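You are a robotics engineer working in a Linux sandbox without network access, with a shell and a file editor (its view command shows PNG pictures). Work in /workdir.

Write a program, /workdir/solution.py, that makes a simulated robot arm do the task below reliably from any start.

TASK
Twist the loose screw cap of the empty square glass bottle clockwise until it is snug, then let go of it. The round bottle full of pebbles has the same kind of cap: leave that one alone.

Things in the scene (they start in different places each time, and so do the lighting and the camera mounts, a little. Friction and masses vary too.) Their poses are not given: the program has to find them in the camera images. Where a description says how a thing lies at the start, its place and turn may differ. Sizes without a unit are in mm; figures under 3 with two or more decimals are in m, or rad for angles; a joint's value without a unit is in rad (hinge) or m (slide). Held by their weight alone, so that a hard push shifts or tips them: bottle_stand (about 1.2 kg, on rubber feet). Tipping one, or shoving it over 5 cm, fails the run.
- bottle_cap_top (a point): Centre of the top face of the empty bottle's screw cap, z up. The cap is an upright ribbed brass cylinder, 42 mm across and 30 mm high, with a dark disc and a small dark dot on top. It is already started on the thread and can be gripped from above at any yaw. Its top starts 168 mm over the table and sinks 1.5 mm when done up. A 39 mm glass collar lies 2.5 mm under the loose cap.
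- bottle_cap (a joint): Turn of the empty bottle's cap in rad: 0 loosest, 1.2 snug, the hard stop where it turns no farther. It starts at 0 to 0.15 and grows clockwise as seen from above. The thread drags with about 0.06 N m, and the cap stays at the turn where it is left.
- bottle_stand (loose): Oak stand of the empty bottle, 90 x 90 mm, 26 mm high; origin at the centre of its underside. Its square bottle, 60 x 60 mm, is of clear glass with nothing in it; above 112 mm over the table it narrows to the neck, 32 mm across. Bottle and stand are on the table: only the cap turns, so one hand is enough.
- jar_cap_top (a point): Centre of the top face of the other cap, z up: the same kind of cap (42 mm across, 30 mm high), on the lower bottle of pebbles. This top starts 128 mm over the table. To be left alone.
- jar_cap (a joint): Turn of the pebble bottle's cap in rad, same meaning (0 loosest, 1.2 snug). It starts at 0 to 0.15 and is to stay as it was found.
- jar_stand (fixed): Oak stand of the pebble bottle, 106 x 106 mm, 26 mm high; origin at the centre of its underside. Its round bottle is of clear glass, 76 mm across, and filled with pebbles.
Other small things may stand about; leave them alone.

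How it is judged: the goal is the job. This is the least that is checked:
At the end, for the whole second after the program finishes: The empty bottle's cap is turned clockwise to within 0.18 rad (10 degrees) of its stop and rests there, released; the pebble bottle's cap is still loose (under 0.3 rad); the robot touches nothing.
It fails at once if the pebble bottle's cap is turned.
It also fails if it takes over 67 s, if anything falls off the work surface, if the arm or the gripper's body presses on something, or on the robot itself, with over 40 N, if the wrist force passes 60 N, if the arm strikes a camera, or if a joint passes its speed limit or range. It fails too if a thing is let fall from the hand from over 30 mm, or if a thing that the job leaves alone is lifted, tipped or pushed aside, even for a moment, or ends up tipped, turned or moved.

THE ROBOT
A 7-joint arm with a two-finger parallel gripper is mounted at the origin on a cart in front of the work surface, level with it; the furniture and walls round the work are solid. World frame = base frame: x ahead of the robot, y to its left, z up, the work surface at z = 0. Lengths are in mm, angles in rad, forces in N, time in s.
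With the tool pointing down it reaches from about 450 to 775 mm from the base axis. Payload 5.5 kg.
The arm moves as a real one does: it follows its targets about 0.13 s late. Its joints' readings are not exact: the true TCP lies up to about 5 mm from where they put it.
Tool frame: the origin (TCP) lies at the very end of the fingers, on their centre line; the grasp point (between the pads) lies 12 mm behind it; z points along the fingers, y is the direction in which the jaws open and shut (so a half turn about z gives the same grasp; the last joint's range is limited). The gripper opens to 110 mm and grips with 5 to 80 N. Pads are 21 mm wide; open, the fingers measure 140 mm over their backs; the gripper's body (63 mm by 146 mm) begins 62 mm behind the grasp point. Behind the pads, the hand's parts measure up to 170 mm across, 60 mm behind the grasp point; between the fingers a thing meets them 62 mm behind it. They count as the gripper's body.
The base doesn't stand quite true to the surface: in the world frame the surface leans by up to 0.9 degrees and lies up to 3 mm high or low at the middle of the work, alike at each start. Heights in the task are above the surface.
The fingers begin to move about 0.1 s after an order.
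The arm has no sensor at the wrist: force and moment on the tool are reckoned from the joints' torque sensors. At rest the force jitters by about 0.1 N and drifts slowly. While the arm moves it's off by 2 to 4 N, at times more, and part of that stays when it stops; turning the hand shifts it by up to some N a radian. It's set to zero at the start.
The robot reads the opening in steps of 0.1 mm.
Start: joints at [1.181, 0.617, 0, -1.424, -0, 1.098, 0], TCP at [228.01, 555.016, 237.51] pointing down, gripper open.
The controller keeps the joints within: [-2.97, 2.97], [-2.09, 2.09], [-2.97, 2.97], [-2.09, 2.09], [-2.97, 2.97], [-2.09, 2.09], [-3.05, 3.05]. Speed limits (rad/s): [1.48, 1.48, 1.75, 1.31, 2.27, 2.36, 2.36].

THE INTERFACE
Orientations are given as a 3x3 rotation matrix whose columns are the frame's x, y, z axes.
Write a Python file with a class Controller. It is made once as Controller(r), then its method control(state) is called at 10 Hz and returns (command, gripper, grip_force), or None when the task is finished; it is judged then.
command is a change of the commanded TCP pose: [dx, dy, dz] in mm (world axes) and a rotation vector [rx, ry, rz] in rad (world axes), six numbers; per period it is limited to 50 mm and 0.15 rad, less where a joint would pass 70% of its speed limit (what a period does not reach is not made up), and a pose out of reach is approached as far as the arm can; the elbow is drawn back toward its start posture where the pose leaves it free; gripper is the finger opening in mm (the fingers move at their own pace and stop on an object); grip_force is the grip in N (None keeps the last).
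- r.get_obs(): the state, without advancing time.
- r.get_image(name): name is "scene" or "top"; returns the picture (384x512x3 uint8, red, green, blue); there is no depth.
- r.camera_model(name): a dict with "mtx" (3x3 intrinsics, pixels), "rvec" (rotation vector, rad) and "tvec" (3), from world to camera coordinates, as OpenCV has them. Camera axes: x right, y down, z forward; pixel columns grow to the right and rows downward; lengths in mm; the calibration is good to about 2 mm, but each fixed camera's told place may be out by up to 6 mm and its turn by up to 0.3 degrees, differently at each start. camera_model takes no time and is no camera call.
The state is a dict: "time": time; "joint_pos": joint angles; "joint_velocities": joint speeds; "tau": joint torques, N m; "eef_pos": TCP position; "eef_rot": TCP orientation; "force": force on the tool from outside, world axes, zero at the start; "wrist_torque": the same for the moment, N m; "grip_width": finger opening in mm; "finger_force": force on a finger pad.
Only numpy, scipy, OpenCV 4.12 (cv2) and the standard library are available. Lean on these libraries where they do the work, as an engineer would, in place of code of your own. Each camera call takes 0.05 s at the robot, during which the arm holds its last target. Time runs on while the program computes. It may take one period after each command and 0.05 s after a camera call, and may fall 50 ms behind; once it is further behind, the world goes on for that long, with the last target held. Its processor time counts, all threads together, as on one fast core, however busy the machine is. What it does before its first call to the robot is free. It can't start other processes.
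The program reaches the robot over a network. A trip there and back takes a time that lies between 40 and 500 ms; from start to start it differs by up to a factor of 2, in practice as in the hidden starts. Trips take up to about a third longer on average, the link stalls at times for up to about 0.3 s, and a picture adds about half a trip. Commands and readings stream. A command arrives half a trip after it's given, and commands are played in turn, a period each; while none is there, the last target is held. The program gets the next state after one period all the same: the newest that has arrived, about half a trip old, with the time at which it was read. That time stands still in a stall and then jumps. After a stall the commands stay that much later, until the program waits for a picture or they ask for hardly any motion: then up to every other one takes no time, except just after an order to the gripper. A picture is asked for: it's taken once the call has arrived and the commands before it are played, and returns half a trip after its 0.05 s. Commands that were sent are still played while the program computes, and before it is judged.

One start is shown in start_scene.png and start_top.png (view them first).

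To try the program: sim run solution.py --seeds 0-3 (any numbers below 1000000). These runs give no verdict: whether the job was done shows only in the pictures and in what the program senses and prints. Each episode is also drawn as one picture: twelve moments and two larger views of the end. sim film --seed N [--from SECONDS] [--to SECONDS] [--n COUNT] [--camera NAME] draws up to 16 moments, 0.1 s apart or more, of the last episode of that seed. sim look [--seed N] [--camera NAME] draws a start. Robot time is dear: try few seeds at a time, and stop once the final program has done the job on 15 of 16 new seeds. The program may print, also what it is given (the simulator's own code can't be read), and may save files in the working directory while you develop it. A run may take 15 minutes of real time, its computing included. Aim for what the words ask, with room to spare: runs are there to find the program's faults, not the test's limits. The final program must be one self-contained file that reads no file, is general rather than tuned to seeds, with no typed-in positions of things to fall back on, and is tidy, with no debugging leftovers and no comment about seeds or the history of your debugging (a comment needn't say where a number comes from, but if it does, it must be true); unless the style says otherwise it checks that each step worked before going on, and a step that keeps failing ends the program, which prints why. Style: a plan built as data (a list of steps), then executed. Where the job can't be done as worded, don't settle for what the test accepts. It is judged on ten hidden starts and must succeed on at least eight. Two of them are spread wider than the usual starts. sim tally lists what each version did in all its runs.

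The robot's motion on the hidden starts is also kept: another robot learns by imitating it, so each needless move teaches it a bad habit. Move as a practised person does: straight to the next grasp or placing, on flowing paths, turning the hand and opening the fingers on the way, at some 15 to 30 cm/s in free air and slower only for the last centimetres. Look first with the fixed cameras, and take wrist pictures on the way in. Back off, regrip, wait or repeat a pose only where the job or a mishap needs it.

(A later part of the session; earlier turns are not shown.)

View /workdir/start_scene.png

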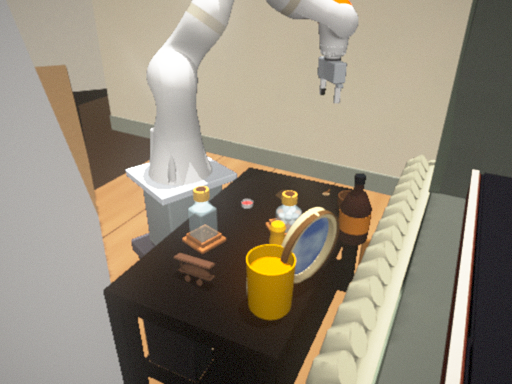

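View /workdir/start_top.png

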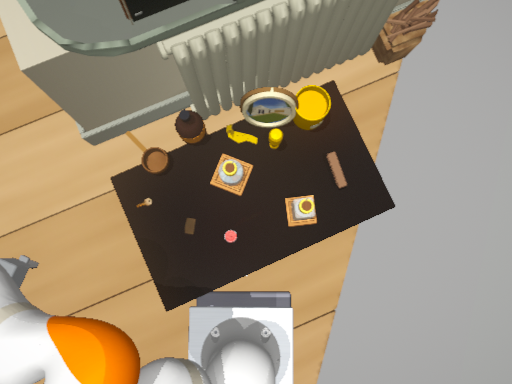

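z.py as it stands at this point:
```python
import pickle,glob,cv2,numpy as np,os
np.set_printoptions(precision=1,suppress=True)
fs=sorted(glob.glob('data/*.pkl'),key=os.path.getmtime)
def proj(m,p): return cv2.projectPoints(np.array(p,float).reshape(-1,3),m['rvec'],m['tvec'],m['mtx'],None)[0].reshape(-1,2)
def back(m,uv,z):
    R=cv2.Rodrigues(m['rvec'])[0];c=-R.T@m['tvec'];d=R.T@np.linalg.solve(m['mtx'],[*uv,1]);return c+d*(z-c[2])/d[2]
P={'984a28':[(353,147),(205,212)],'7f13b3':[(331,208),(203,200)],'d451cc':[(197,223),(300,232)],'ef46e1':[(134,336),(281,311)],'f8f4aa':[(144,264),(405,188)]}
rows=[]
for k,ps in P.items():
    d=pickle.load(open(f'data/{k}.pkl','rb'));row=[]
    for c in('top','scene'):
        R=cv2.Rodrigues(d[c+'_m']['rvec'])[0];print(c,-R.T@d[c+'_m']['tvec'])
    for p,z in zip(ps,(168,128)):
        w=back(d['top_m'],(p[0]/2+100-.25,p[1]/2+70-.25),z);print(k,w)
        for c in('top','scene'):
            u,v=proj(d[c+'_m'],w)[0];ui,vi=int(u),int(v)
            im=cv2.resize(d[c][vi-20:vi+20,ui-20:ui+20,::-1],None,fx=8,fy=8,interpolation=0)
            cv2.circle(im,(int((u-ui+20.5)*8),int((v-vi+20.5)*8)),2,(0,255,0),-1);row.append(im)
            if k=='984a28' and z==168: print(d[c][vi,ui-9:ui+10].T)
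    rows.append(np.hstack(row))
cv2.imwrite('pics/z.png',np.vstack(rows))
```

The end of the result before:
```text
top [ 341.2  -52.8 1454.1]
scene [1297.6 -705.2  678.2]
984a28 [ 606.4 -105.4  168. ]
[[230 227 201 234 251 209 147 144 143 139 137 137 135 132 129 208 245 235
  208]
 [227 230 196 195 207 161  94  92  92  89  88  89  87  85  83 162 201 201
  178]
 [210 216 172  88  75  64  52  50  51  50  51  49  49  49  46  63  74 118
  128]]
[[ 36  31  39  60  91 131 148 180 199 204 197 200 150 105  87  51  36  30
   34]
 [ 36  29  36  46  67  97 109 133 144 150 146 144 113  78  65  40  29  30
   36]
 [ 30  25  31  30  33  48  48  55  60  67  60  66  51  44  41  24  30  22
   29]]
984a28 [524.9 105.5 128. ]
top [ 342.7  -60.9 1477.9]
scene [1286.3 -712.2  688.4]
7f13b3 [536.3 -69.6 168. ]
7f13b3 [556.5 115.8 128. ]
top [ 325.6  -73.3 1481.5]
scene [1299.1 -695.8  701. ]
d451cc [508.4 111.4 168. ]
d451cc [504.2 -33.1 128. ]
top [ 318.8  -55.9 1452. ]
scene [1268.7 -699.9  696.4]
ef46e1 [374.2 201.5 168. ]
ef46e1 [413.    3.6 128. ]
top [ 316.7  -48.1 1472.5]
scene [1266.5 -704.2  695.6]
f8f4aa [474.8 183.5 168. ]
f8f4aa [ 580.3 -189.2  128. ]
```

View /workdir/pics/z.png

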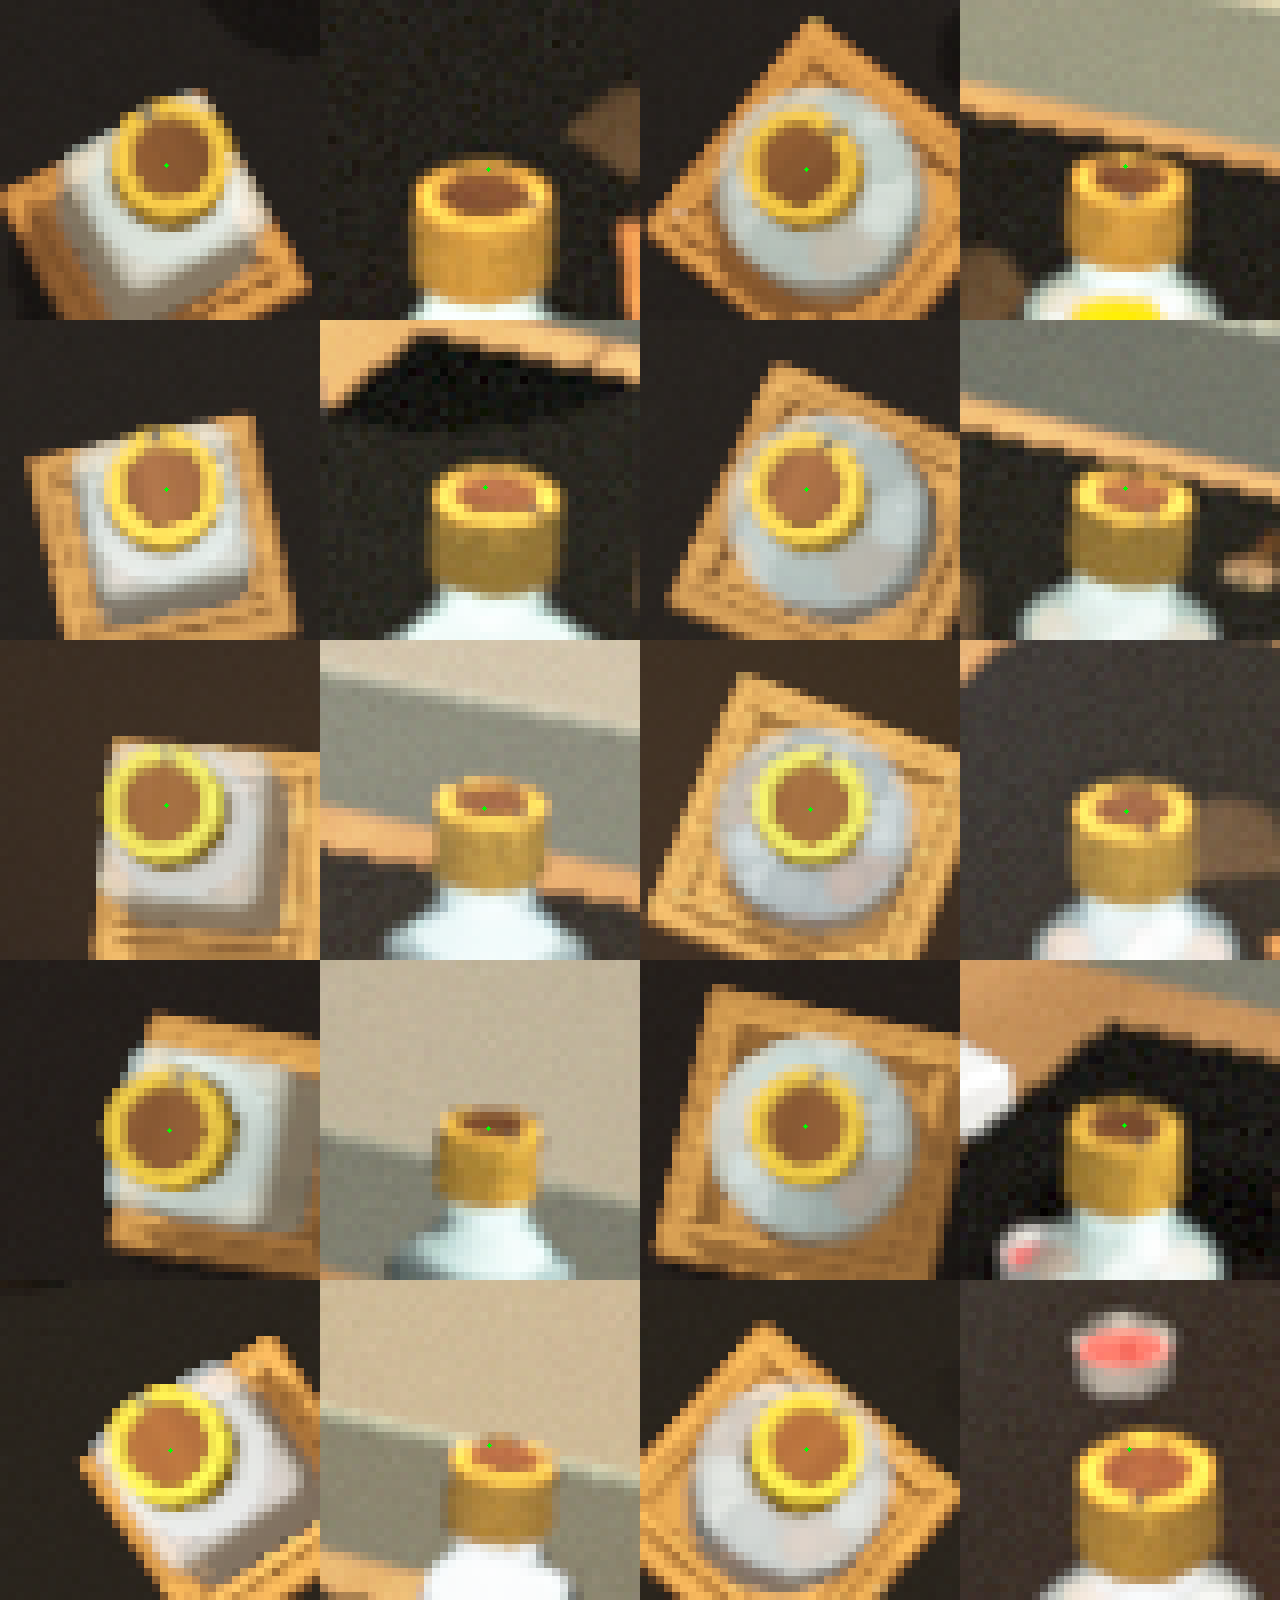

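```bash
cd /workdir; cat > per.py <<'E'
import cv2, numpy as np
from scipy import ndimage, optimize
CAP_R, DISC_R, CAP_H = 21., 15., 30.
class Camera:
    def __init__(self, model):
        self.K = np.asarray(model["mtx"], float)
        self.R = cv2.Rodrigues(np.asarray(model["rvec"], float))[0]
        self.t = np.asarray(model["tvec"], float).ravel()
        self.centre = -self.R.T @ self.t
    def project(self, points):
        p = (np.asarray(points) @ self.R.T + self.t) @ self.K.T
        return p[..., :2] / p[..., 2:]
    def on_level(self, pixel, z):
        ray = self.R.T @ np.linalg.solve(self.K, [*pixel, 1.0])
        return self.centre + ray * (z - self.centre[2]) / ray[2]
    def sample(self, image, points):
        uv = self.project(points)
        return ndimage.map_coordinates(image, [uv[..., 1], uv[..., 0]], order=1, mode="nearest")
def yellowness(im):
    im=im.astype(np.float32); return np.minimum(im[...,0],im[...,1])-im[...,2]
def circle(r,n=24):
    a=np.arange(n)*2*np.pi/n
    return r*np.stack([np.cos(a),np.sin(a),0*a],1)
def find_caps(cam,im):
    y=yellowness(im); z=148.
    s=cam.K[0,0]/(cam.centre[2]-z)
    r=np.hypot(*np.mgrid[-10:11,-10:11])/s
    t=np.interp(r,[DISC_R-1.5,DISC_R+1.5,CAP_R-1.5,CAP_R+1.5],[.35,1,1,0]).astype(np.float32)
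    sc=cv2.matchTemplate(y,t,cv2.TM_CCOEFF_NORMED)
    pk=np.argwhere((sc==ndimage.maximum_filter(sc,15))&(sc>.4))
    out=[]
    for v,u in sorted(pk,key=lambda p:-sc[tuple(p)])[:5]:
        p=cam.on_level((u+10,v+10),z)
        ring=cam.sample(y,p+circle(18)); disc=cam.sample(y,p+circle(8))
        out.append((sc[v,u],p,np.percentile(ring,25)-np.percentile(disc,75)))
    return out
if __name__=='__main__':
    import pickle,glob
    np.set_printoptions(precision=1,suppress=True)
    for f in sorted(glob.glob('data/*.pkl')):
        d=pickle.load(open(f,'rb'))
        print(f,[f'{a:.2f} {b[:2]} {c:.0f}' for a,b,c in find_caps(Camera(d['top_m']),d['top'])])
E
python3 per.py
cat > exp1.py <<'E'
import numpy as np, cv2, pickle
from scipy.spatial.transform import Rotation as Rot
def down(yaw): return Rot.from_euler('z',yaw)*Rot.from_matrix(np.diag([-1,1,-1.]))
class Controller:
    def __init__(s,r): s.r=r; s.g=None
    def control(s,st):
        s.st=st
        if s.g is None: s.g=s.run()
        return next(s.g,None)
    def move(s,p,yaw,w,T):
        p0,R0=s.p,s.R; n=int(T*10); rv=(down(yaw)*R0.inv()).as_rotvec(); u0=0
        for i in range(1,n+1):
            u=i/n;u=u*u*(3-2*u)
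            yield np.r_[(p-p0),rv]*(u-u0),w,10
            u0=u
        s.p,s.R=p,down(yaw)
        for i in range(8): yield np.zeros(6),w,10
    def run(s):
        r=s.r;s.p=s.st['eef_pos'];s.R=Rot.from_matrix(s.st['eef_rot']);out=[]
        def snap(): out.append(dict(scene=r.get_image('scene'),top=r.get_image('top'),st=r.get_obs(),scene_m=r.camera_model('scene'),top_m=r.camera_model('top')))
        snap()
        c=np.array([508.4,111.4,200])
        for p,yaw,w,T in [(c,.83,110,3),(c,.83,70,.5),(c,.4,70,1),(c,-.74,70,2),(c+[0,0,-30],.83,70,2.5)]:
            yield from s.move(p,yaw,w,T); snap(); print(s.st['eef_pos'],s.st['force'],s.st['wrist_torque'],s.st['joint_pos'])
        pickle.dump(out,open('exp1.pkl','wb'))
E
sim run exp1.py --seeds 6
cat > v1.py <<'E'
import pickle,cv2,numpy as np
from per import *
o=pickle.load(open('exp1.pkl','rb'));rows=[]
for c,h,k in(('scene',40,7),('top',70,4)):
  ims=[]
  for d in o:
    cam=Camera(d[c+'_m']);u,v=cam.project(d['st']['eef_pos']);ui,vi=int(u),int(v)-(15 if c=='scene' else 0)
    I=cv2.copyMakeBorder(d[c],100,100,100,100,0)
    im=cv2.resize(I[vi-h+100:vi+h+100,ui-h+100:ui+h+100,::-1],None,fx=k,fy=k,interpolation=0)
    cv2.circle(im,(int((u-ui+h+.5)*k),int((v-vi+h+.5)*k)),2,(0,255,0),-1);ims.append(im)
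  cv2.imwrite(f'pics/h_{c}.png',np.vstack([np.hstack(ims[:3]),np.hstack(ims[3:])]))
E
python3 v1.py
```

View /workdir/pics/h_scene.png

View /workdir/pics/h_top.png

```text
data/7f13b3.pkl ['0.87 [538.5 -69. ] 74', '0.80 [552.6 113.9] 63', '0.60 [ 692.3 -131.8] -119', '0.52 [415.4 125.2] -18', '0.50 [ 948.6 -480.4] -4']
data/88ab2d.pkl ['0.84 [ 443.6 -157.7] 83', '0.79 [461.8  55.5] 63', '0.63 [ 673.3 -120.5] -121', '0.57 [579.3 248.7] -4', '0.55 [404.1 133.9] -20']
data/8fed47.pkl ['0.91 [532.  172.6] 86', '0.80 [522.5 -39.9] 68', '0.61 [ 671.6 -151.6] -103', '0.61 [580.6 235.8] -4', '0.57 [369.7 109. ] -15']
data/984a28.pkl ['0.90 [ 614.1 -108.4] 74', '0.79 [524.3 103.8] 63', '0.65 [596.6  21.6] -102', '0.54 [390.4 129.8] -23', '0.51 [572.6 255.3] -4']
data/ab67f7.pkl ['0.87 [514.3 109.5] 89', '0.74 [ 557.2 -222.2] 67', '0.60 [ 686.7 -131.5] -98', '0.54 [383.1 119.8] -14', '0.51 [ 942.7 -471.2] -5']
data/c51e15.pkl ['0.84 [ 550.9 -166.8] 76', '0.83 [529.5  66.3] 76', '0.63 [649.6 -94.3] -140', '0.60 [994.7 -15.5] -1', '0.59 [973.6  32.7] -1']
data/d451cc.pkl ['0.94 [511.9 114.9] 72', '0.80 [503.8 -34.4] 68', '0.63 [ 651.7 -114.6] -127', '0.54 [573.1 244.4] -3', '0.53 [389.3  93.1] -15']
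data/dd26a4.pkl ['0.87 [496.1  27.7] 70', '0.83 [498.  169.3] 75', '0.60 [ 693.9 -126.8] -120', '0.53 [365.  163.3] -18', '0.50 [580.7 250.3] -2']
data/e62438.pkl ['0.88 [585.5  61.4] 78', '0.76 [ 571.5 -108.3] 60', '0.65 [ 672.7 -100.1] -108', '0.54 [371.3 108.9] -13', '0.51 [269.3 363.2] -1']
data/ef46e1.pkl ['0.88 [374.3 207.6] 70', '0.83 [412.3   3.4] 56', '0.64 [660.9 -92.3] -112', '0.52 [679.9  81.8] -1', '0.51 [ 16.4 436.9] -4']
data/f614b3.pkl ['0.88 [495.5 119.2] 81', '0.83 [ 513.6 -185.7] 77', '0.60 [ 672.6 -138.9] -125', '0.53 [367.8 113. ] -21', '0.52 [902.7 187.9] -0']
data/f8f4aa.pkl ['0.87 [479.3 186.4] 82', '0.79 [ 575.6 -186.3] 68', '0.63 [654.6 -94.2] -126', '0.59 [996.2 -18.5] -1', '0.58 [1020.2  -66.9] -1']
seed 6: ran (17.69 s)
  peaks (forces smoothed over 0.04 s; joint_speed as a share of its limit): {'wrist_N': 2.34, 'joint_speed': 0.35}
  printed:
    [508.39365058 111.40478316 199.99341061] [-0.00658465  0.9313863  -1.92688779] [-0.19929662 -0.02955084 -0.00592442] [ 0.30704962  0.5083621  -0.12031002 -1.7209775   0.07368661  0.91665412
     -0.67304861]
    [508.39721261 111.40477296 199.99992623] [-0.38973682  0.68181516 -2.01944997] [-0.25435388  0.00641492  0.05050374] [ 0.26949634  0.5066045  -0.07079419 -1.72097047  0.04330233  0.91553407
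     -0.64883477]
    [508.40038897 111.39889197 199.99921286] [-0.48361924 -1.17245532  1.24745032] [0.0237742  0.03087096 0.03386677] [ 0.29552677  0.50772028 -0.10512292 -1.72097232  0.06435373  0.91624138
     -0.23562132]
    [508.39463124 111.40062304 199.99700479] [ 0.70481524 -5.36904654  1.39542958] [-0.75987595 -0.35370054 -1.00541345] [ 0.36514173  0.51290178 -0.19718892 -1.72097852  0.12117276  0.9195935
      0.85911744]
    [508.39485357 111.40132395 169.99554558] [ 1.15783741 -0.30197677  1.65536758] [ 0.23577099 -0.14114757 -0.22506665] [ 0.10714395  0.55578084  0.14353617 -1.74059886 -0.10041387  0.85234903
     -0.5344564 ]
seed 6 drawn, picture: /workdir/pics/film_13_6.png
1 run
```

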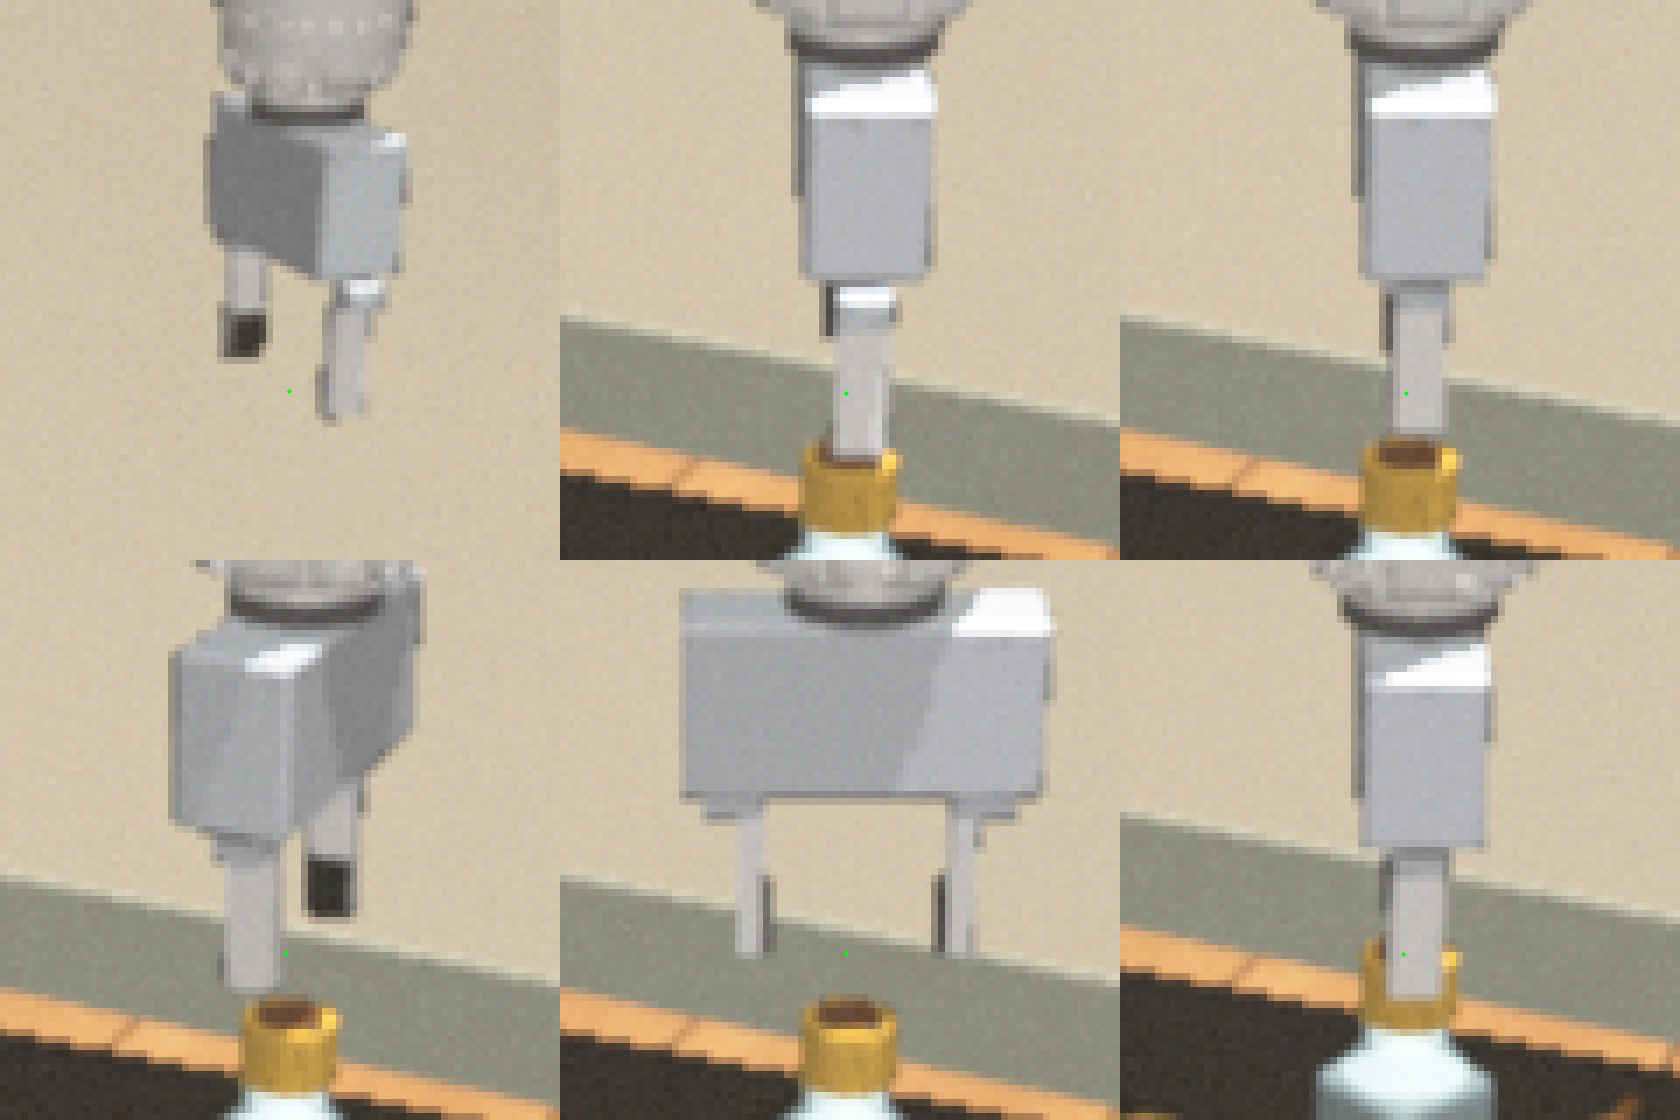

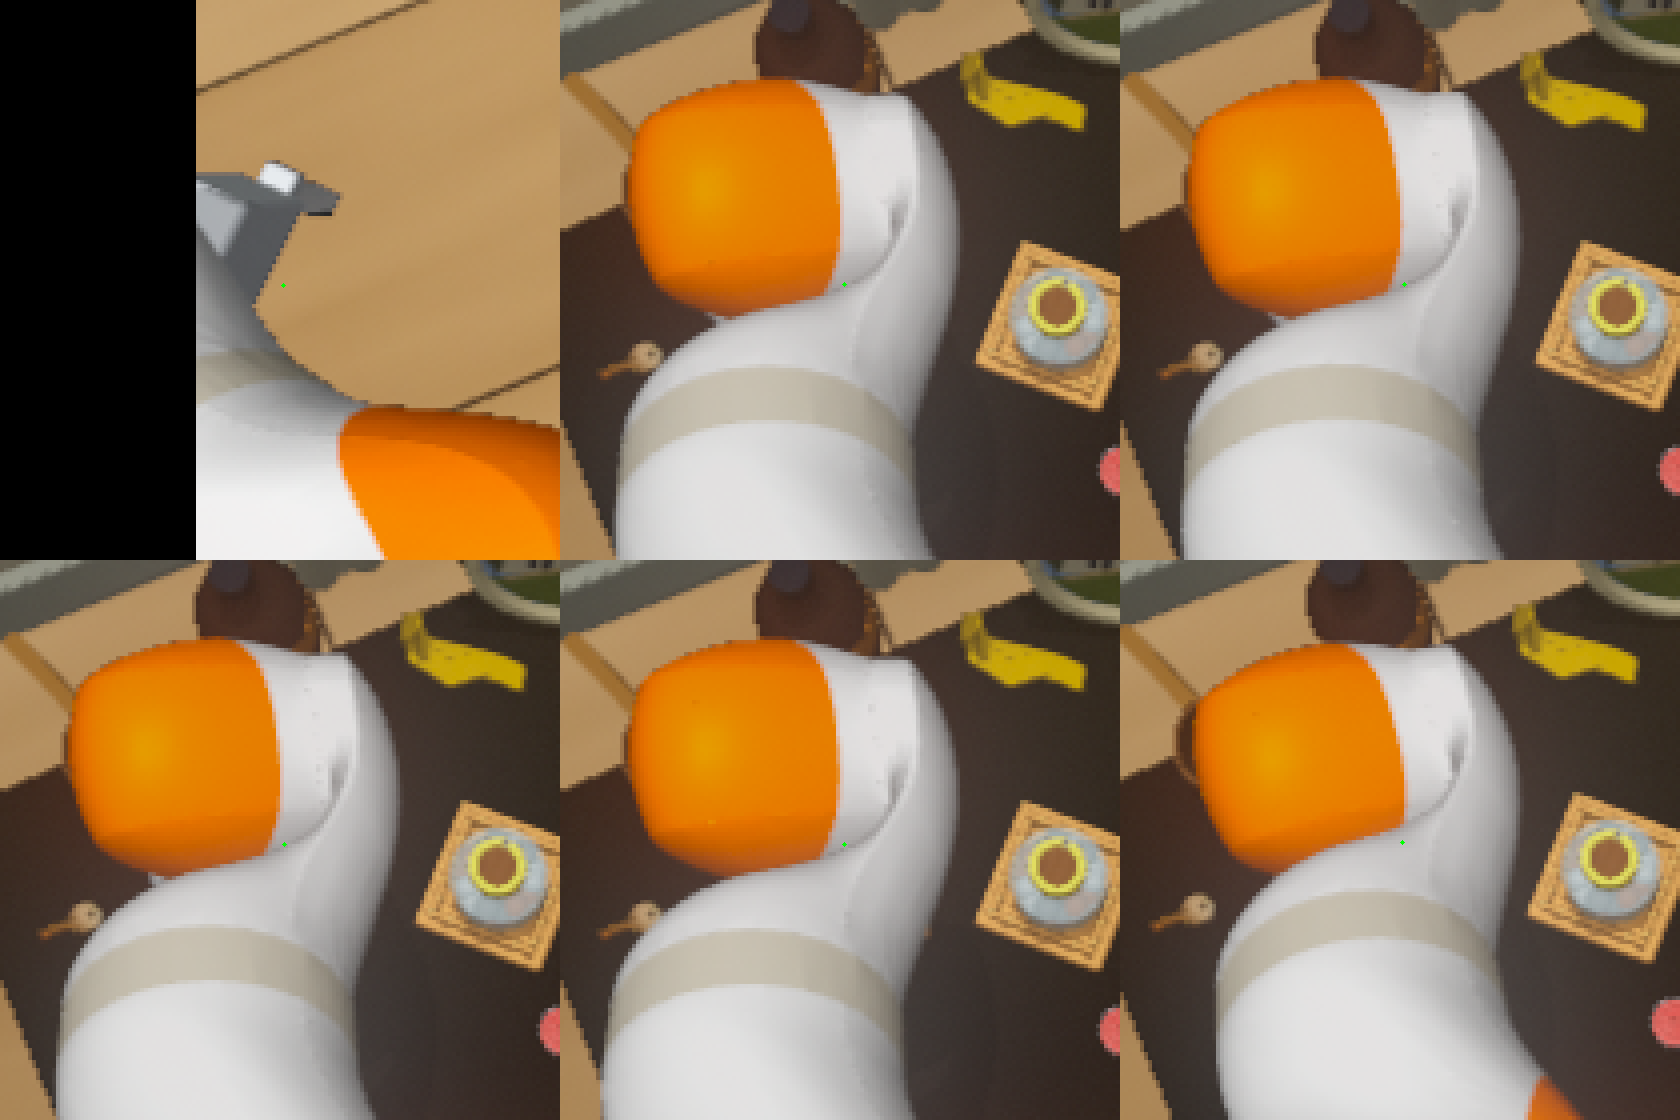

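```bash
cd /workdir; cat > per.py <<'E'
import cv2
import numpy as np
from scipy import ndimage
from scipy.interpolate import BSpline
from scipy.spatial.transform import Rotation

PERIOD = 0.1
UP = np.array([0.0, 0.0, 1.0])

CAP_RADIUS, DISC_RADIUS, CAP_HEIGHT = 21.0, 15.0, 30.0
BOTTLE_TOP, JAR_TOP = 168.0, 128.0
FINGER_WIDTH, FINGER_THICKNESS = 21.0, 10.0

class StepFailed(Exception):
    """A step's check did not pass; the message says why."""


# ---------------------------------------------------------------- vision

class View:
    """A picture with the model of the camera that took it."""

    def __init__(self, image, model):
        self.image = image.astype(np.float32)
        self.mtx = np.asarray(model["mtx"], float)
        self.rot = cv2.Rodrigues(np.asarray(model["rvec"], float))[0]
        self.shift = np.asarray(model["tvec"], float).ravel()
        self.centre = -self.rot.T @ self.shift

    def on_level(self, pixel, height):
        """The point seen at a pixel, given its height."""
        ray = self.rot.T @ np.linalg.solve(self.mtx, [*pixel, 1.0])
        return self.centre + ray * (height - self.centre[2]) / ray[2]

    def bearing(self, point):
        """Level unit vectors along and across the line of sight, and its slope."""
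        ray = point - self.centre
        distance = np.hypot(*ray[:2])
        along = np.array([*ray[:2], 0.0]) / distance
        return along, np.cross(along, UP), -ray[2] / distance

    def patch(self, origin, axis_a, axis_b, a, b):
        """Colours at origin + a * axis_a + b * axis_b; columns run over a, rows over b."""
        points = origin + a[None, :, None] * axis_a + b[:, None, None] * axis_b
        pixels = (points @ self.rot.T + self.shift) @ self.mtx.T
        pixels = (pixels[..., :2] / pixels[..., 2:]).astype(np.float32)
        return cv2.remap(self.image, pixels, None, cv2.INTER_LINEAR, borderMode=cv2.BORDER_REPLICATE)


def span(half, step=1.0):
    """Evenly spaced values from -half to half."""
    return np.arange(-half, half + step / 2, step)


def yellowness(colours):
    return np.minimum(colours[..., 0], colours[..., 1]) - colours[..., 2]


def top_face(radius):
    """Relative yellowness of a cap's top face at a distance from its centre."""
    return np.select([radius < DISC_RADIUS, radius < CAP_RADIUS], [0.35, 1.0], 0.0)


def match(patch, template, blur):
    """Correlation of a patch's yellowness with a template, blurred as the camera blurs."""
    template = ndimage.gaussian_filter(template, blur).astype(np.float32)
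    return cv2.matchTemplate(yellowness(patch), template, cv2.TM_CCOEFF_NORMED)


def best_match(patch, template, blur):
    """Best correlation, and its (column, row) offset from the patch's middle."""
    scores = match(patch, template, blur)
    _, score, _, where = cv2.minMaxLoc(scores)
    return score, np.array(where) - (np.array(scores.shape[::-1]) - 1) / 2


def caps_from_above(top):
    """Tops of the (at most two) caps in the top view, each taken at the bottle's height."""
    scale = (top.centre[2] - BOTTLE_TOP) / top.mtx[0, 0]
    cells = span(10)
    scores = match(top.image, top_face(scale * np.hypot(*np.meshgrid(cells, cells))), 0.6)
    peaks = np.argwhere((scores == ndimage.maximum_filter(scores, 15)) & (scores > 0.5))
    fine = top_face(np.hypot(*np.meshgrid(span(26, 0.5), span(26, 0.5))))
    radius = np.hypot(*np.meshgrid(span(30, 0.5), span(30, 0.5)))
    east, north = np.eye(3)[:2]
    caps = []
    for row, column in sorted(peaks, key=lambda peak: -scores[tuple(peak)])[:6]:
        point = top.on_level((column + cells[-1], row + cells[-1]), BOTTLE_TOP)
        patch = top.patch(point, east, north, span(30, 0.5), span(30, 0.5))
        yellow = yellowness(patch)
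        ring = np.percentile(yellow[(radius > DISC_RADIUS) & (radius < CAP_RADIUS - 1)], 25)
        if ring > 1.3 * np.median(yellow[radius < DISC_RADIUS - 4]) + 10:
            _, offset = best_match(patch, fine, 3)
            caps.append(point + [*(0.5 * offset), 0.0])
    return caps[:2]


def cap_from_side(scene, point):
    """How like a cap's top the side view is near a point, and where that top appears."""
    _, across, slope = scene.bearing(point)
    a, b = np.meshgrid(span(26), np.arange(-44, 17))
    half_chord = np.sqrt(np.maximum(CAP_RADIUS ** 2 - a ** 2, 0)) * slope
    wall = (np.abs(a) < CAP_RADIUS) & (b <= 0) & (b > -CAP_HEIGHT - half_chord)
    face = top_face(np.hypot(a, b / slope))
    template = np.where(face > 0, face, 0.75 * wall)
    patch = scene.patch(point, across, UP, span(26 + 18), np.arange(-44 - 18, 17 + 18))
    score, offset = best_match(patch, template, 1.5)
    return score, point + offset[0] * across + offset[1] * UP


def wall_profile(scene, cap, offsets):
    """Mean colour across the side wall of the cap, at sideways offsets from its axis."""
    _, across, slope = scene.bearing(cap)
    heights = np.arange(3 - CAP_HEIGHT, -CAP_RADIUS * slope)
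    return scene.patch(cap, across, UP, offsets, heights).mean(axis=0)


def centre_between_edges(scene, cap):
    """The cap's apparent top, moved sideways to midway between the edges of its wall."""
    offsets, shifts = span(32, 0.25), span(4, 0.1)
    slopes = ndimage.gaussian_filter1d(wall_profile(scene, cap, offsets), 5, axis=0, order=1)
    edge = np.linalg.norm(slopes, axis=1)
    left, right = (np.interp(shifts + side * CAP_RADIUS, offsets, edge) for side in (-1, 1))
    return cap + shifts[np.argmax(left * right)] * scene.bearing(cap)[1]


def locate_bottle_cap(top, scene):
    """The empty bottle's cap, told from the other by its height.

    Returns the best estimate of its top, and the point where it appears in the side view.
    """
    candidates = []
    for high in caps_from_above(top):
        low = top.centre + (high - top.centre) * (top.centre[2] - JAR_TOP) / (top.centre[2] - BOTTLE_TOP)
        score, apparent = cap_from_side(scene, high)
        candidates.append((score - cap_from_side(scene, low)[0], score, high, apparent))
    DBG('cands',[(round(c[0],2),round(c[1],2),c[2].round(1),(c[3]-c[2]).round(1)) for c in candidates])
    if not candidates:
        raise StepFailed("no brass cap shows in the top view")
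    lead, score, high, apparent = max(candidates, key=lambda candidate: candidate[0])
    if lead < 0.1 or score < 0.5:
        raise StepFailed("no cap stands at the height of the empty bottle's")
    apparent = centre_between_edges(scene, apparent)
    rows, values = [], []
    for view, point in ((top, high), (scene, apparent)):
        ray = (point - view.centre) / np.linalg.norm(point - view.centre)
        off_ray = np.eye(3) - np.outer(ray, ray)
        rows.append(off_ray[:, :2])
        values.append(off_ray @ (point - BOTTLE_TOP * UP))
    place = np.linalg.lstsq(np.vstack(rows), np.concatenate(values), rcond=None)[0]
    return np.array([*place, BOTTLE_TOP]), apparent


def finger_offset(before, after, cap, nearer):
    """How far to the side of the cap's axis a finger stands, `nearer` mm in front of it.

    The new picture is fitted as the old one, reshaded, with a plain strip laid over it.
    """
    offsets = span(36, 0.5)
    old, new = (wall_profile(view, cap, offsets) for view in (before, after))
    distance = np.hypot(*(cap - after.centre)[:2])
    zoom = distance / (distance - nearer)
    on_cap = np.abs(offsets) < CAP_RADIUS

    def misfit(cover):
        total = 0.0
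        for was, now in zip(old.T, new.T):
            shown = (1 - cover) * was
            basis = np.column_stack([cover, shown * on_cap, shown * ~on_cap])
            total += np.sum((now - basis @ np.linalg.lstsq(basis, now, rcond=None)[0]) ** 2)
        return total

    shifts = span(22, 0.4)
    half = zoom * FINGER_WIDTH / 2
    misfits = [misfit(np.clip(0.5 + (half - np.abs(offsets - shift)) / 5, 0, 1)) for shift in shifts]
    DBG('finger',shifts[np.argmin(misfits)],min(misfits)/misfit(np.zeros_like(offsets)))
    if min(misfits) > 0.5 * misfit(np.zeros_like(offsets)):
        raise StepFailed("the finger does not show in front of the cap")
    return shifts[np.argmin(misfits)] / zoom

DBG=print
E
cat > tp.py <<'E'
from per import *
import pickle,glob,time
np.set_printoptions(precision=1,suppress=True)
ims=[]
for f in sorted(glob.glob('data/*.pkl')):
    d=pickle.load(open(f,'rb'));t=time.process_time()
    T,S=View(d['top'],d['top_m']),View(d['scene'],d['scene_m'])
    c,a=locate_bottle_cap(T,S);print('   ',f,c,a,round(time.process_time()-t,3))
    p=S.patch(a,S.bearing(a)[1],UP,span(40,.25),-span(40,.25)-15).astype(np.uint8)[...,::-1].copy()
    for x in(-21,0,21): cv2.line(p,(160+4*x,0),(160+4*x,320),(0,255,0))
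    cv2.line(p,(0,100),(320,100),(0,255,0));ims.append(p)
cv2.imwrite('pics/z.png',np.vstack([np.hstack(ims[i:i+4]) for i in(0,4,8)]))
E
python3 tp.py
```

View /workdir/pics/z.png

```text
cands [(0.87, 0.89, array([537.1, -68.9, 168. ]), array([ 2. ,  2.3, -1. ])), (-0.26, 0.49, array([550. , 110.3, 168. ]), array([  8.9,   8. , -18. ]))]
    data/7f13b3.pkl [538.3 -68.  168. ] [539.  -66.6 167. ] 0.021
cands [(0.78, 0.88, array([ 442.6, -156.2,  168. ]), array([-2.7, -4.2,  6. ])), (-0.5, 0.4, array([460.6,  55.3, 168. ]), array([ -0.7,  -0.7, -18. ]))]
    data/88ab2d.pkl [ 439.5 -157.5  168. ] [ 439.7 -160.9  174. ] 0.018
cands [(0.92, 0.9, array([528.4, 170.1, 168. ]), array([-3.8, -3.2,  6. ])), (-0.5, 0.4, array([521.1, -40.7, 168. ]), array([  1.3,   1.5, -18. ]))]
    data/8fed47.pkl [525.  169.8 168. ] [524.2 166.6 174. ] 0.017
cands [(0.73, 0.95, array([ 608.4, -107.5,  168. ]), array([-0.7, -0.8, -7. ])), (-0.64, 0.26, array([520.5, 102.4, 168. ]), array([  5. ,   4.9, -18. ]))]
    data/984a28.pkl [ 609.8 -109.6  168. ] [ 607.5 -108.5  161. ] 0.017
cands [(0.9, 0.91, array([513.1, 107. , 168. ]), array([2.9, 2.7, 6. ])), (-0.66, 0.27, array([ 555.3, -221.3,  168. ]), array([  1.7,   2.5, -18. ]))]
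    data/ab67f7.pkl [513.4 109.9 168. ] [516.2 109.9 174. ] 0.017
cands [(0.85, 0.84, array([ 545.9, -166.1,  168. ]), array([-0.6, -0.8, -1. ])), (-0.55, 0.29, array([526.8,  64. , 168. ]), array([  4.9,   5. , -18. ]))]
    data/c51e15.pkl [ 546.  -166.6  168. ] [ 545.4 -166.8  167. ] 0.015
cands [(0.94, 0.87, array([509.1, 112.6, 168. ]), array([0.7, 0.7, 4. ])), (-0.54, 0.36, array([500.1, -34.5, 168. ]), array([  3.8,   4.6, -18. ]))]
    data/d451cc.pkl [508.5 113.8 168. ] [509.7 113.2 172. ] 0.016
cands [(0.89, 0.79, array([492.7,  26.6, 168. ]), array([0., 0., 5.])), (-0.31, 0.51, array([495.1, 165.5, 168. ]), array([  6.8,   5.9, -18. ]))]
    data/dd26a4.pkl [491.7  27.9 168. ] [493.1  27.  173. ] 0.016
cands [(0.83, 0.9, array([582.3,  59.3, 168. ]), array([-1.5, -1.3, 14. ])), (-0.39, 0.51, array([ 568.5, -105.8,  168. ]), array([  1.3,   1.5, -18. ]))]
    data/e62438.pkl [578.5  62.1 168. ] [580.8  58.  182. ] 0.016
cands [(0.86, 0.9, array([374.5, 202.6, 168. ]), array([0.7, 0.7, 2. ])), (-0.6, 0.33, array([409.9,   1.5, 168. ]), array([-11.4, -13.9,  18. ]))]
    data/ef46e1.pkl [373.5 202.5 168. ] [373.4 201.5 170. ] 0.017
cands [(0.87, 0.83, array([492.2, 116. , 168. ]), array([-1.4, -1.4,  6. ])), (-0.53, 0.35, array([ 511.5, -183.7,  168. ]), array([ -1.7,  -2.5, -18. ]))]
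    data/f614b3.pkl [489.7 116.3 168. ] [489.9 113.8 174. ] 0.017
cands [(0.75, 0.86, array([476.4, 183.8, 168. ]), array([ 3.7,  3.3, -3. ])), (-0.4, 0.48, array([ 572.7, -185.7,  168. ]), array([ 2.4,  3.2, 14. ]))]
    data/f8f4aa.pkl [478.7 184.6 168. ] [479.7 186.8 165. ] 0.016
```

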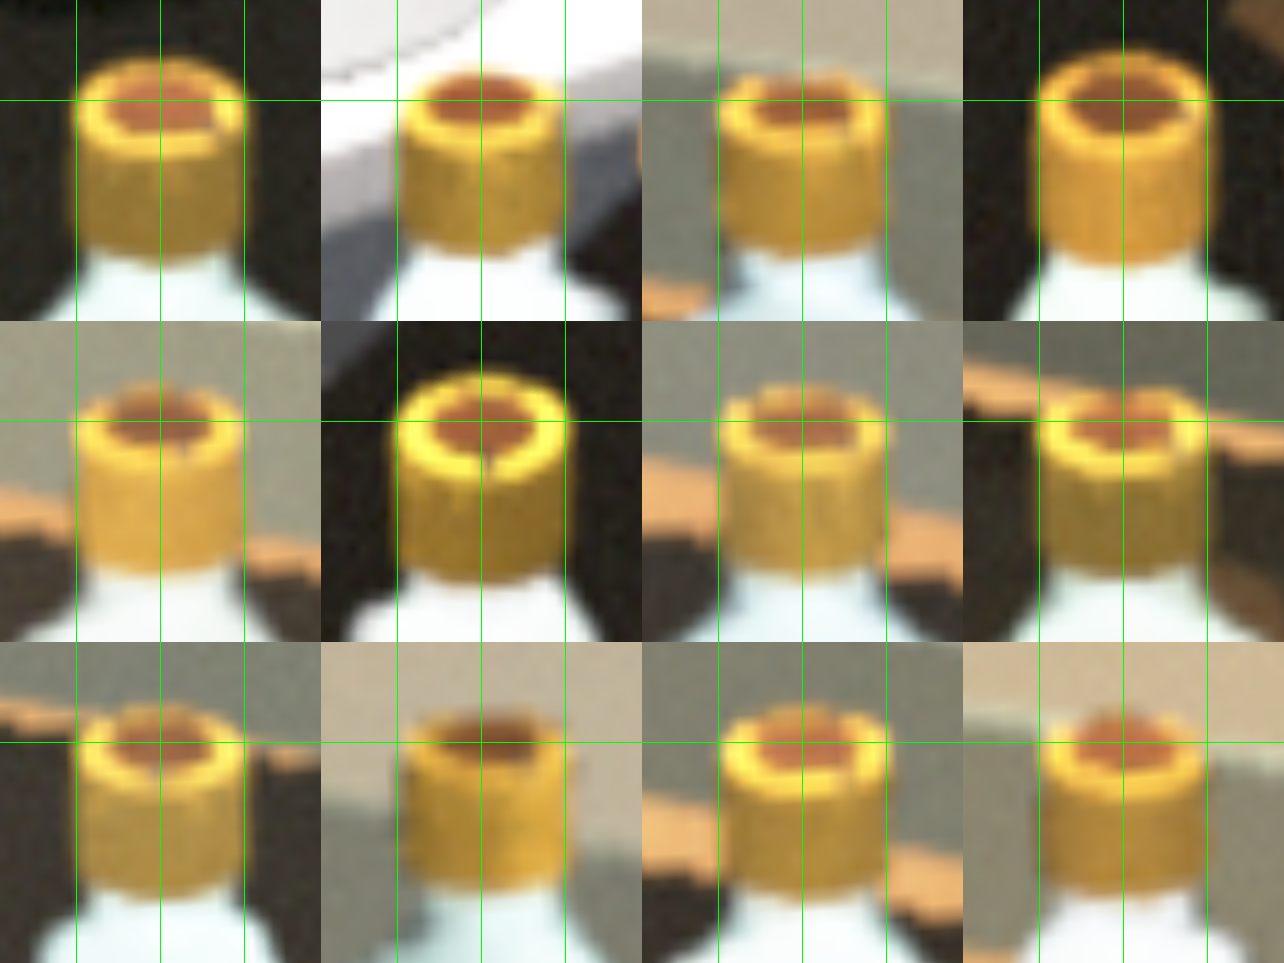

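```bash
cd /workdir; sed -i 's/span(26 + 18), np.arange(-44 - 18, 17 + 18)/span(26 + 18), np.arange(-44 - 20, 17 + 20)/' per.py
cat > exp2_tail.py <<'E'
import pickle
np.set_printoptions(precision=2,suppress=True,linewidth=200)
def down(yaw): return Rotation.from_euler('z',yaw)*Rotation.from_matrix(np.diag([-1,1,-1.]))
class Controller:
    def __init__(s,r): s.r=r; s.g=None; s.log=[]; s.ph=''
    def control(s,st):
        s.st=st
        if s.g is None: s.g=s.run()
        c=next(s.g,None)
        s.log.append((s.ph,st,c))
        if c is None: pickle.dump((s.log,s.pics),open(f'log_{s.name}.pkl','wb'))
        return c
    def view(s,n):
        im=s.r.get_image(n);m=s.r.camera_model(n);s.pics.append((n,im,m));return View(im,m)
    def go(s,p,R,w,f=8):
        c=np.r_[p-s.p,(R*s.R.inv()).as_rotvec()];s.p,s.R=p,R
        return c,w,f
    def run(s):
        s.pics=[]
        s.p=s.st['eef_pos'];s.R=Rotation.from_matrix(s.st['eef_rot'])
        top,scene=s.view('top'),s.view('scene')
        cap,app=locate_bottle_cap(top,scene); s.name=f'{cap[0]:.0f}'; print(s.name,cap)
        along,across,_=scene.bearing(app)
        R=down(np.arctan2(-along[0],along[1]))
        g=cap-24*UP; p0,R0=s.p,s.R; s.ph='reach'
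        mid=(p0+g)/2; mid[:2]*=(np.hypot(*p0[:2])+np.hypot(*g[:2]))/2/np.hypot(*mid[:2])*.5+.5; mid[2]=p0[2]+10
        P=BSpline([0,0,0,1,2,3,3,3],[p0,mid,cap+70*UP,cap+20*UP,g],2)(np.linspace(0,3,400))
        L=np.r_[0,np.cumsum(np.linalg.norm(np.diff(P,axis=0),axis=1))];d=v=0
        while d<L[-1]:
            v=min(v+60,280,30+2.2*(L[-1]-d));d=min(L[-1],d+v*.1);u=min(1,d/(L[-1]-70))
            yield s.go(np.array([np.interp(d,L,k) for k in P.T]),Rotation.from_rotvec((R*R0.inv()).as_rotvec()*u)*R0,110-34*u)
        off=finger_offset(scene,s.view('scene'),app,38+7)
        s.ph='align'
        for i in range(3): yield s.go(s.p-off*across/3,s.R,76-4*(i+1))
        for i in range(5): yield s.go(s.p,s.R,64)
        print('again',finger_offset(scene,s.view('scene'),app,32+7))
        s.ph='close'
        for w in np.arange(64,36,-1.): yield s.go(s.p,s.R,w,5)
        for i in range(8): yield s.go(s.p,s.R,36,8)
        s.view('scene')
        s.ph='turn'
        for i in range(28): yield s.go(s.p-UP*1.5/28,Rotation.from_rotvec([0,0,-.05])*s.R,36,8)
        for i in range(8): yield s.go(s.p,s.R,36,8)
        s.view('scene')
        s.ph='open'
        for i in range(8): yield s.go(s.p,s.R,76,8)
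        for i in range(6): yield s.go(s.p+15*UP,s.R,76,8)
        for i in range(12): yield s.go(Rotation.from_rotvec([0,0,.06]).apply(s.p),s.R,76,8)
        for i in range(3): yield s.go(s.p,s.R,76,8)
        s.view('top')
E
cat per.py exp2_tail.py > exp2.py; sim run exp2.py --seeds 0-1
cat > show.py <<'E'
import pickle,sys,numpy as np
np.set_printoptions(precision=2,suppress=True,linewidth=200,floatmode='fixed',sign=' ')
log,pics=pickle.load(open(sys.argv[1],'rb'))
for i,(ph,st,c) in enumerate(log):
    if ph=='reach' and log[min(i+5,len(log)-1)][0]=='reach' or c is None: continue
    R=st['eef_rot']
    print(ph,f"{st['time']:.2f} cw{c[1]:.1f} w{st['grip_width']:.1f} ff{st['finger_force']:.2f} yaw{np.arctan2(-R[0,1],R[1,1]):.2f}",st['eef_pos'],R.T@st['force'],f"{st['wrist_torque'][2]:.2f}",st['tau'][4:])
E
ls log_*
```

```text
seed 0: ran (16.99 s)
  peaks (forces smoothed over 0.04 s; joint_speed as a share of its limit): {'wrist_N': 5.79, 'joint_speed': 0.37}
  printed:
    cands [(0.8, 0.9, array([582.3,  59.3, 168. ]), array([-1.5, -1.3, 14. ])), (-0.38, 0.53, array([ 568.5, -105.8,  168. ]), array([  1.3,   1.5, -20. ]))]
    578 [578.46  62.07 168.  ]
    finger 4.399999999999906 0.03348549891181575
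    finger -0.40000000000007674 0.02806871349609159
    again -0.38513742389484384
seed 1: ran (17.21 s)
  peaks (forces smoothed over 0.04 s; joint_speed as a share of its limit): {'wrist_N': 11.5, 'joint_speed': 0.38}
  printed:
    cands [(0.69, 0.95, array([ 608.4, -107.5,  168. ]), array([-0.7, -0.8, -7. ])), (-0.59, 0.31, array([520.5, 102.4, 168. ]), array([  5. ,   4.9, -20. ]))]
    610 [ 609.81 -109.68  168.  ]
    finger 3.599999999999909 0.06917948189096416
    finger -7.815970093361102e-14 0.07314531221501029
    again -7.481817677895526e-14
seed 0 drawn, picture: /workdir/pics/film_15_0.png
seed 1 drawn, picture: /workdir/pics/film_15_1.png
2 run
log_578.pkl
log_610.pkl
```

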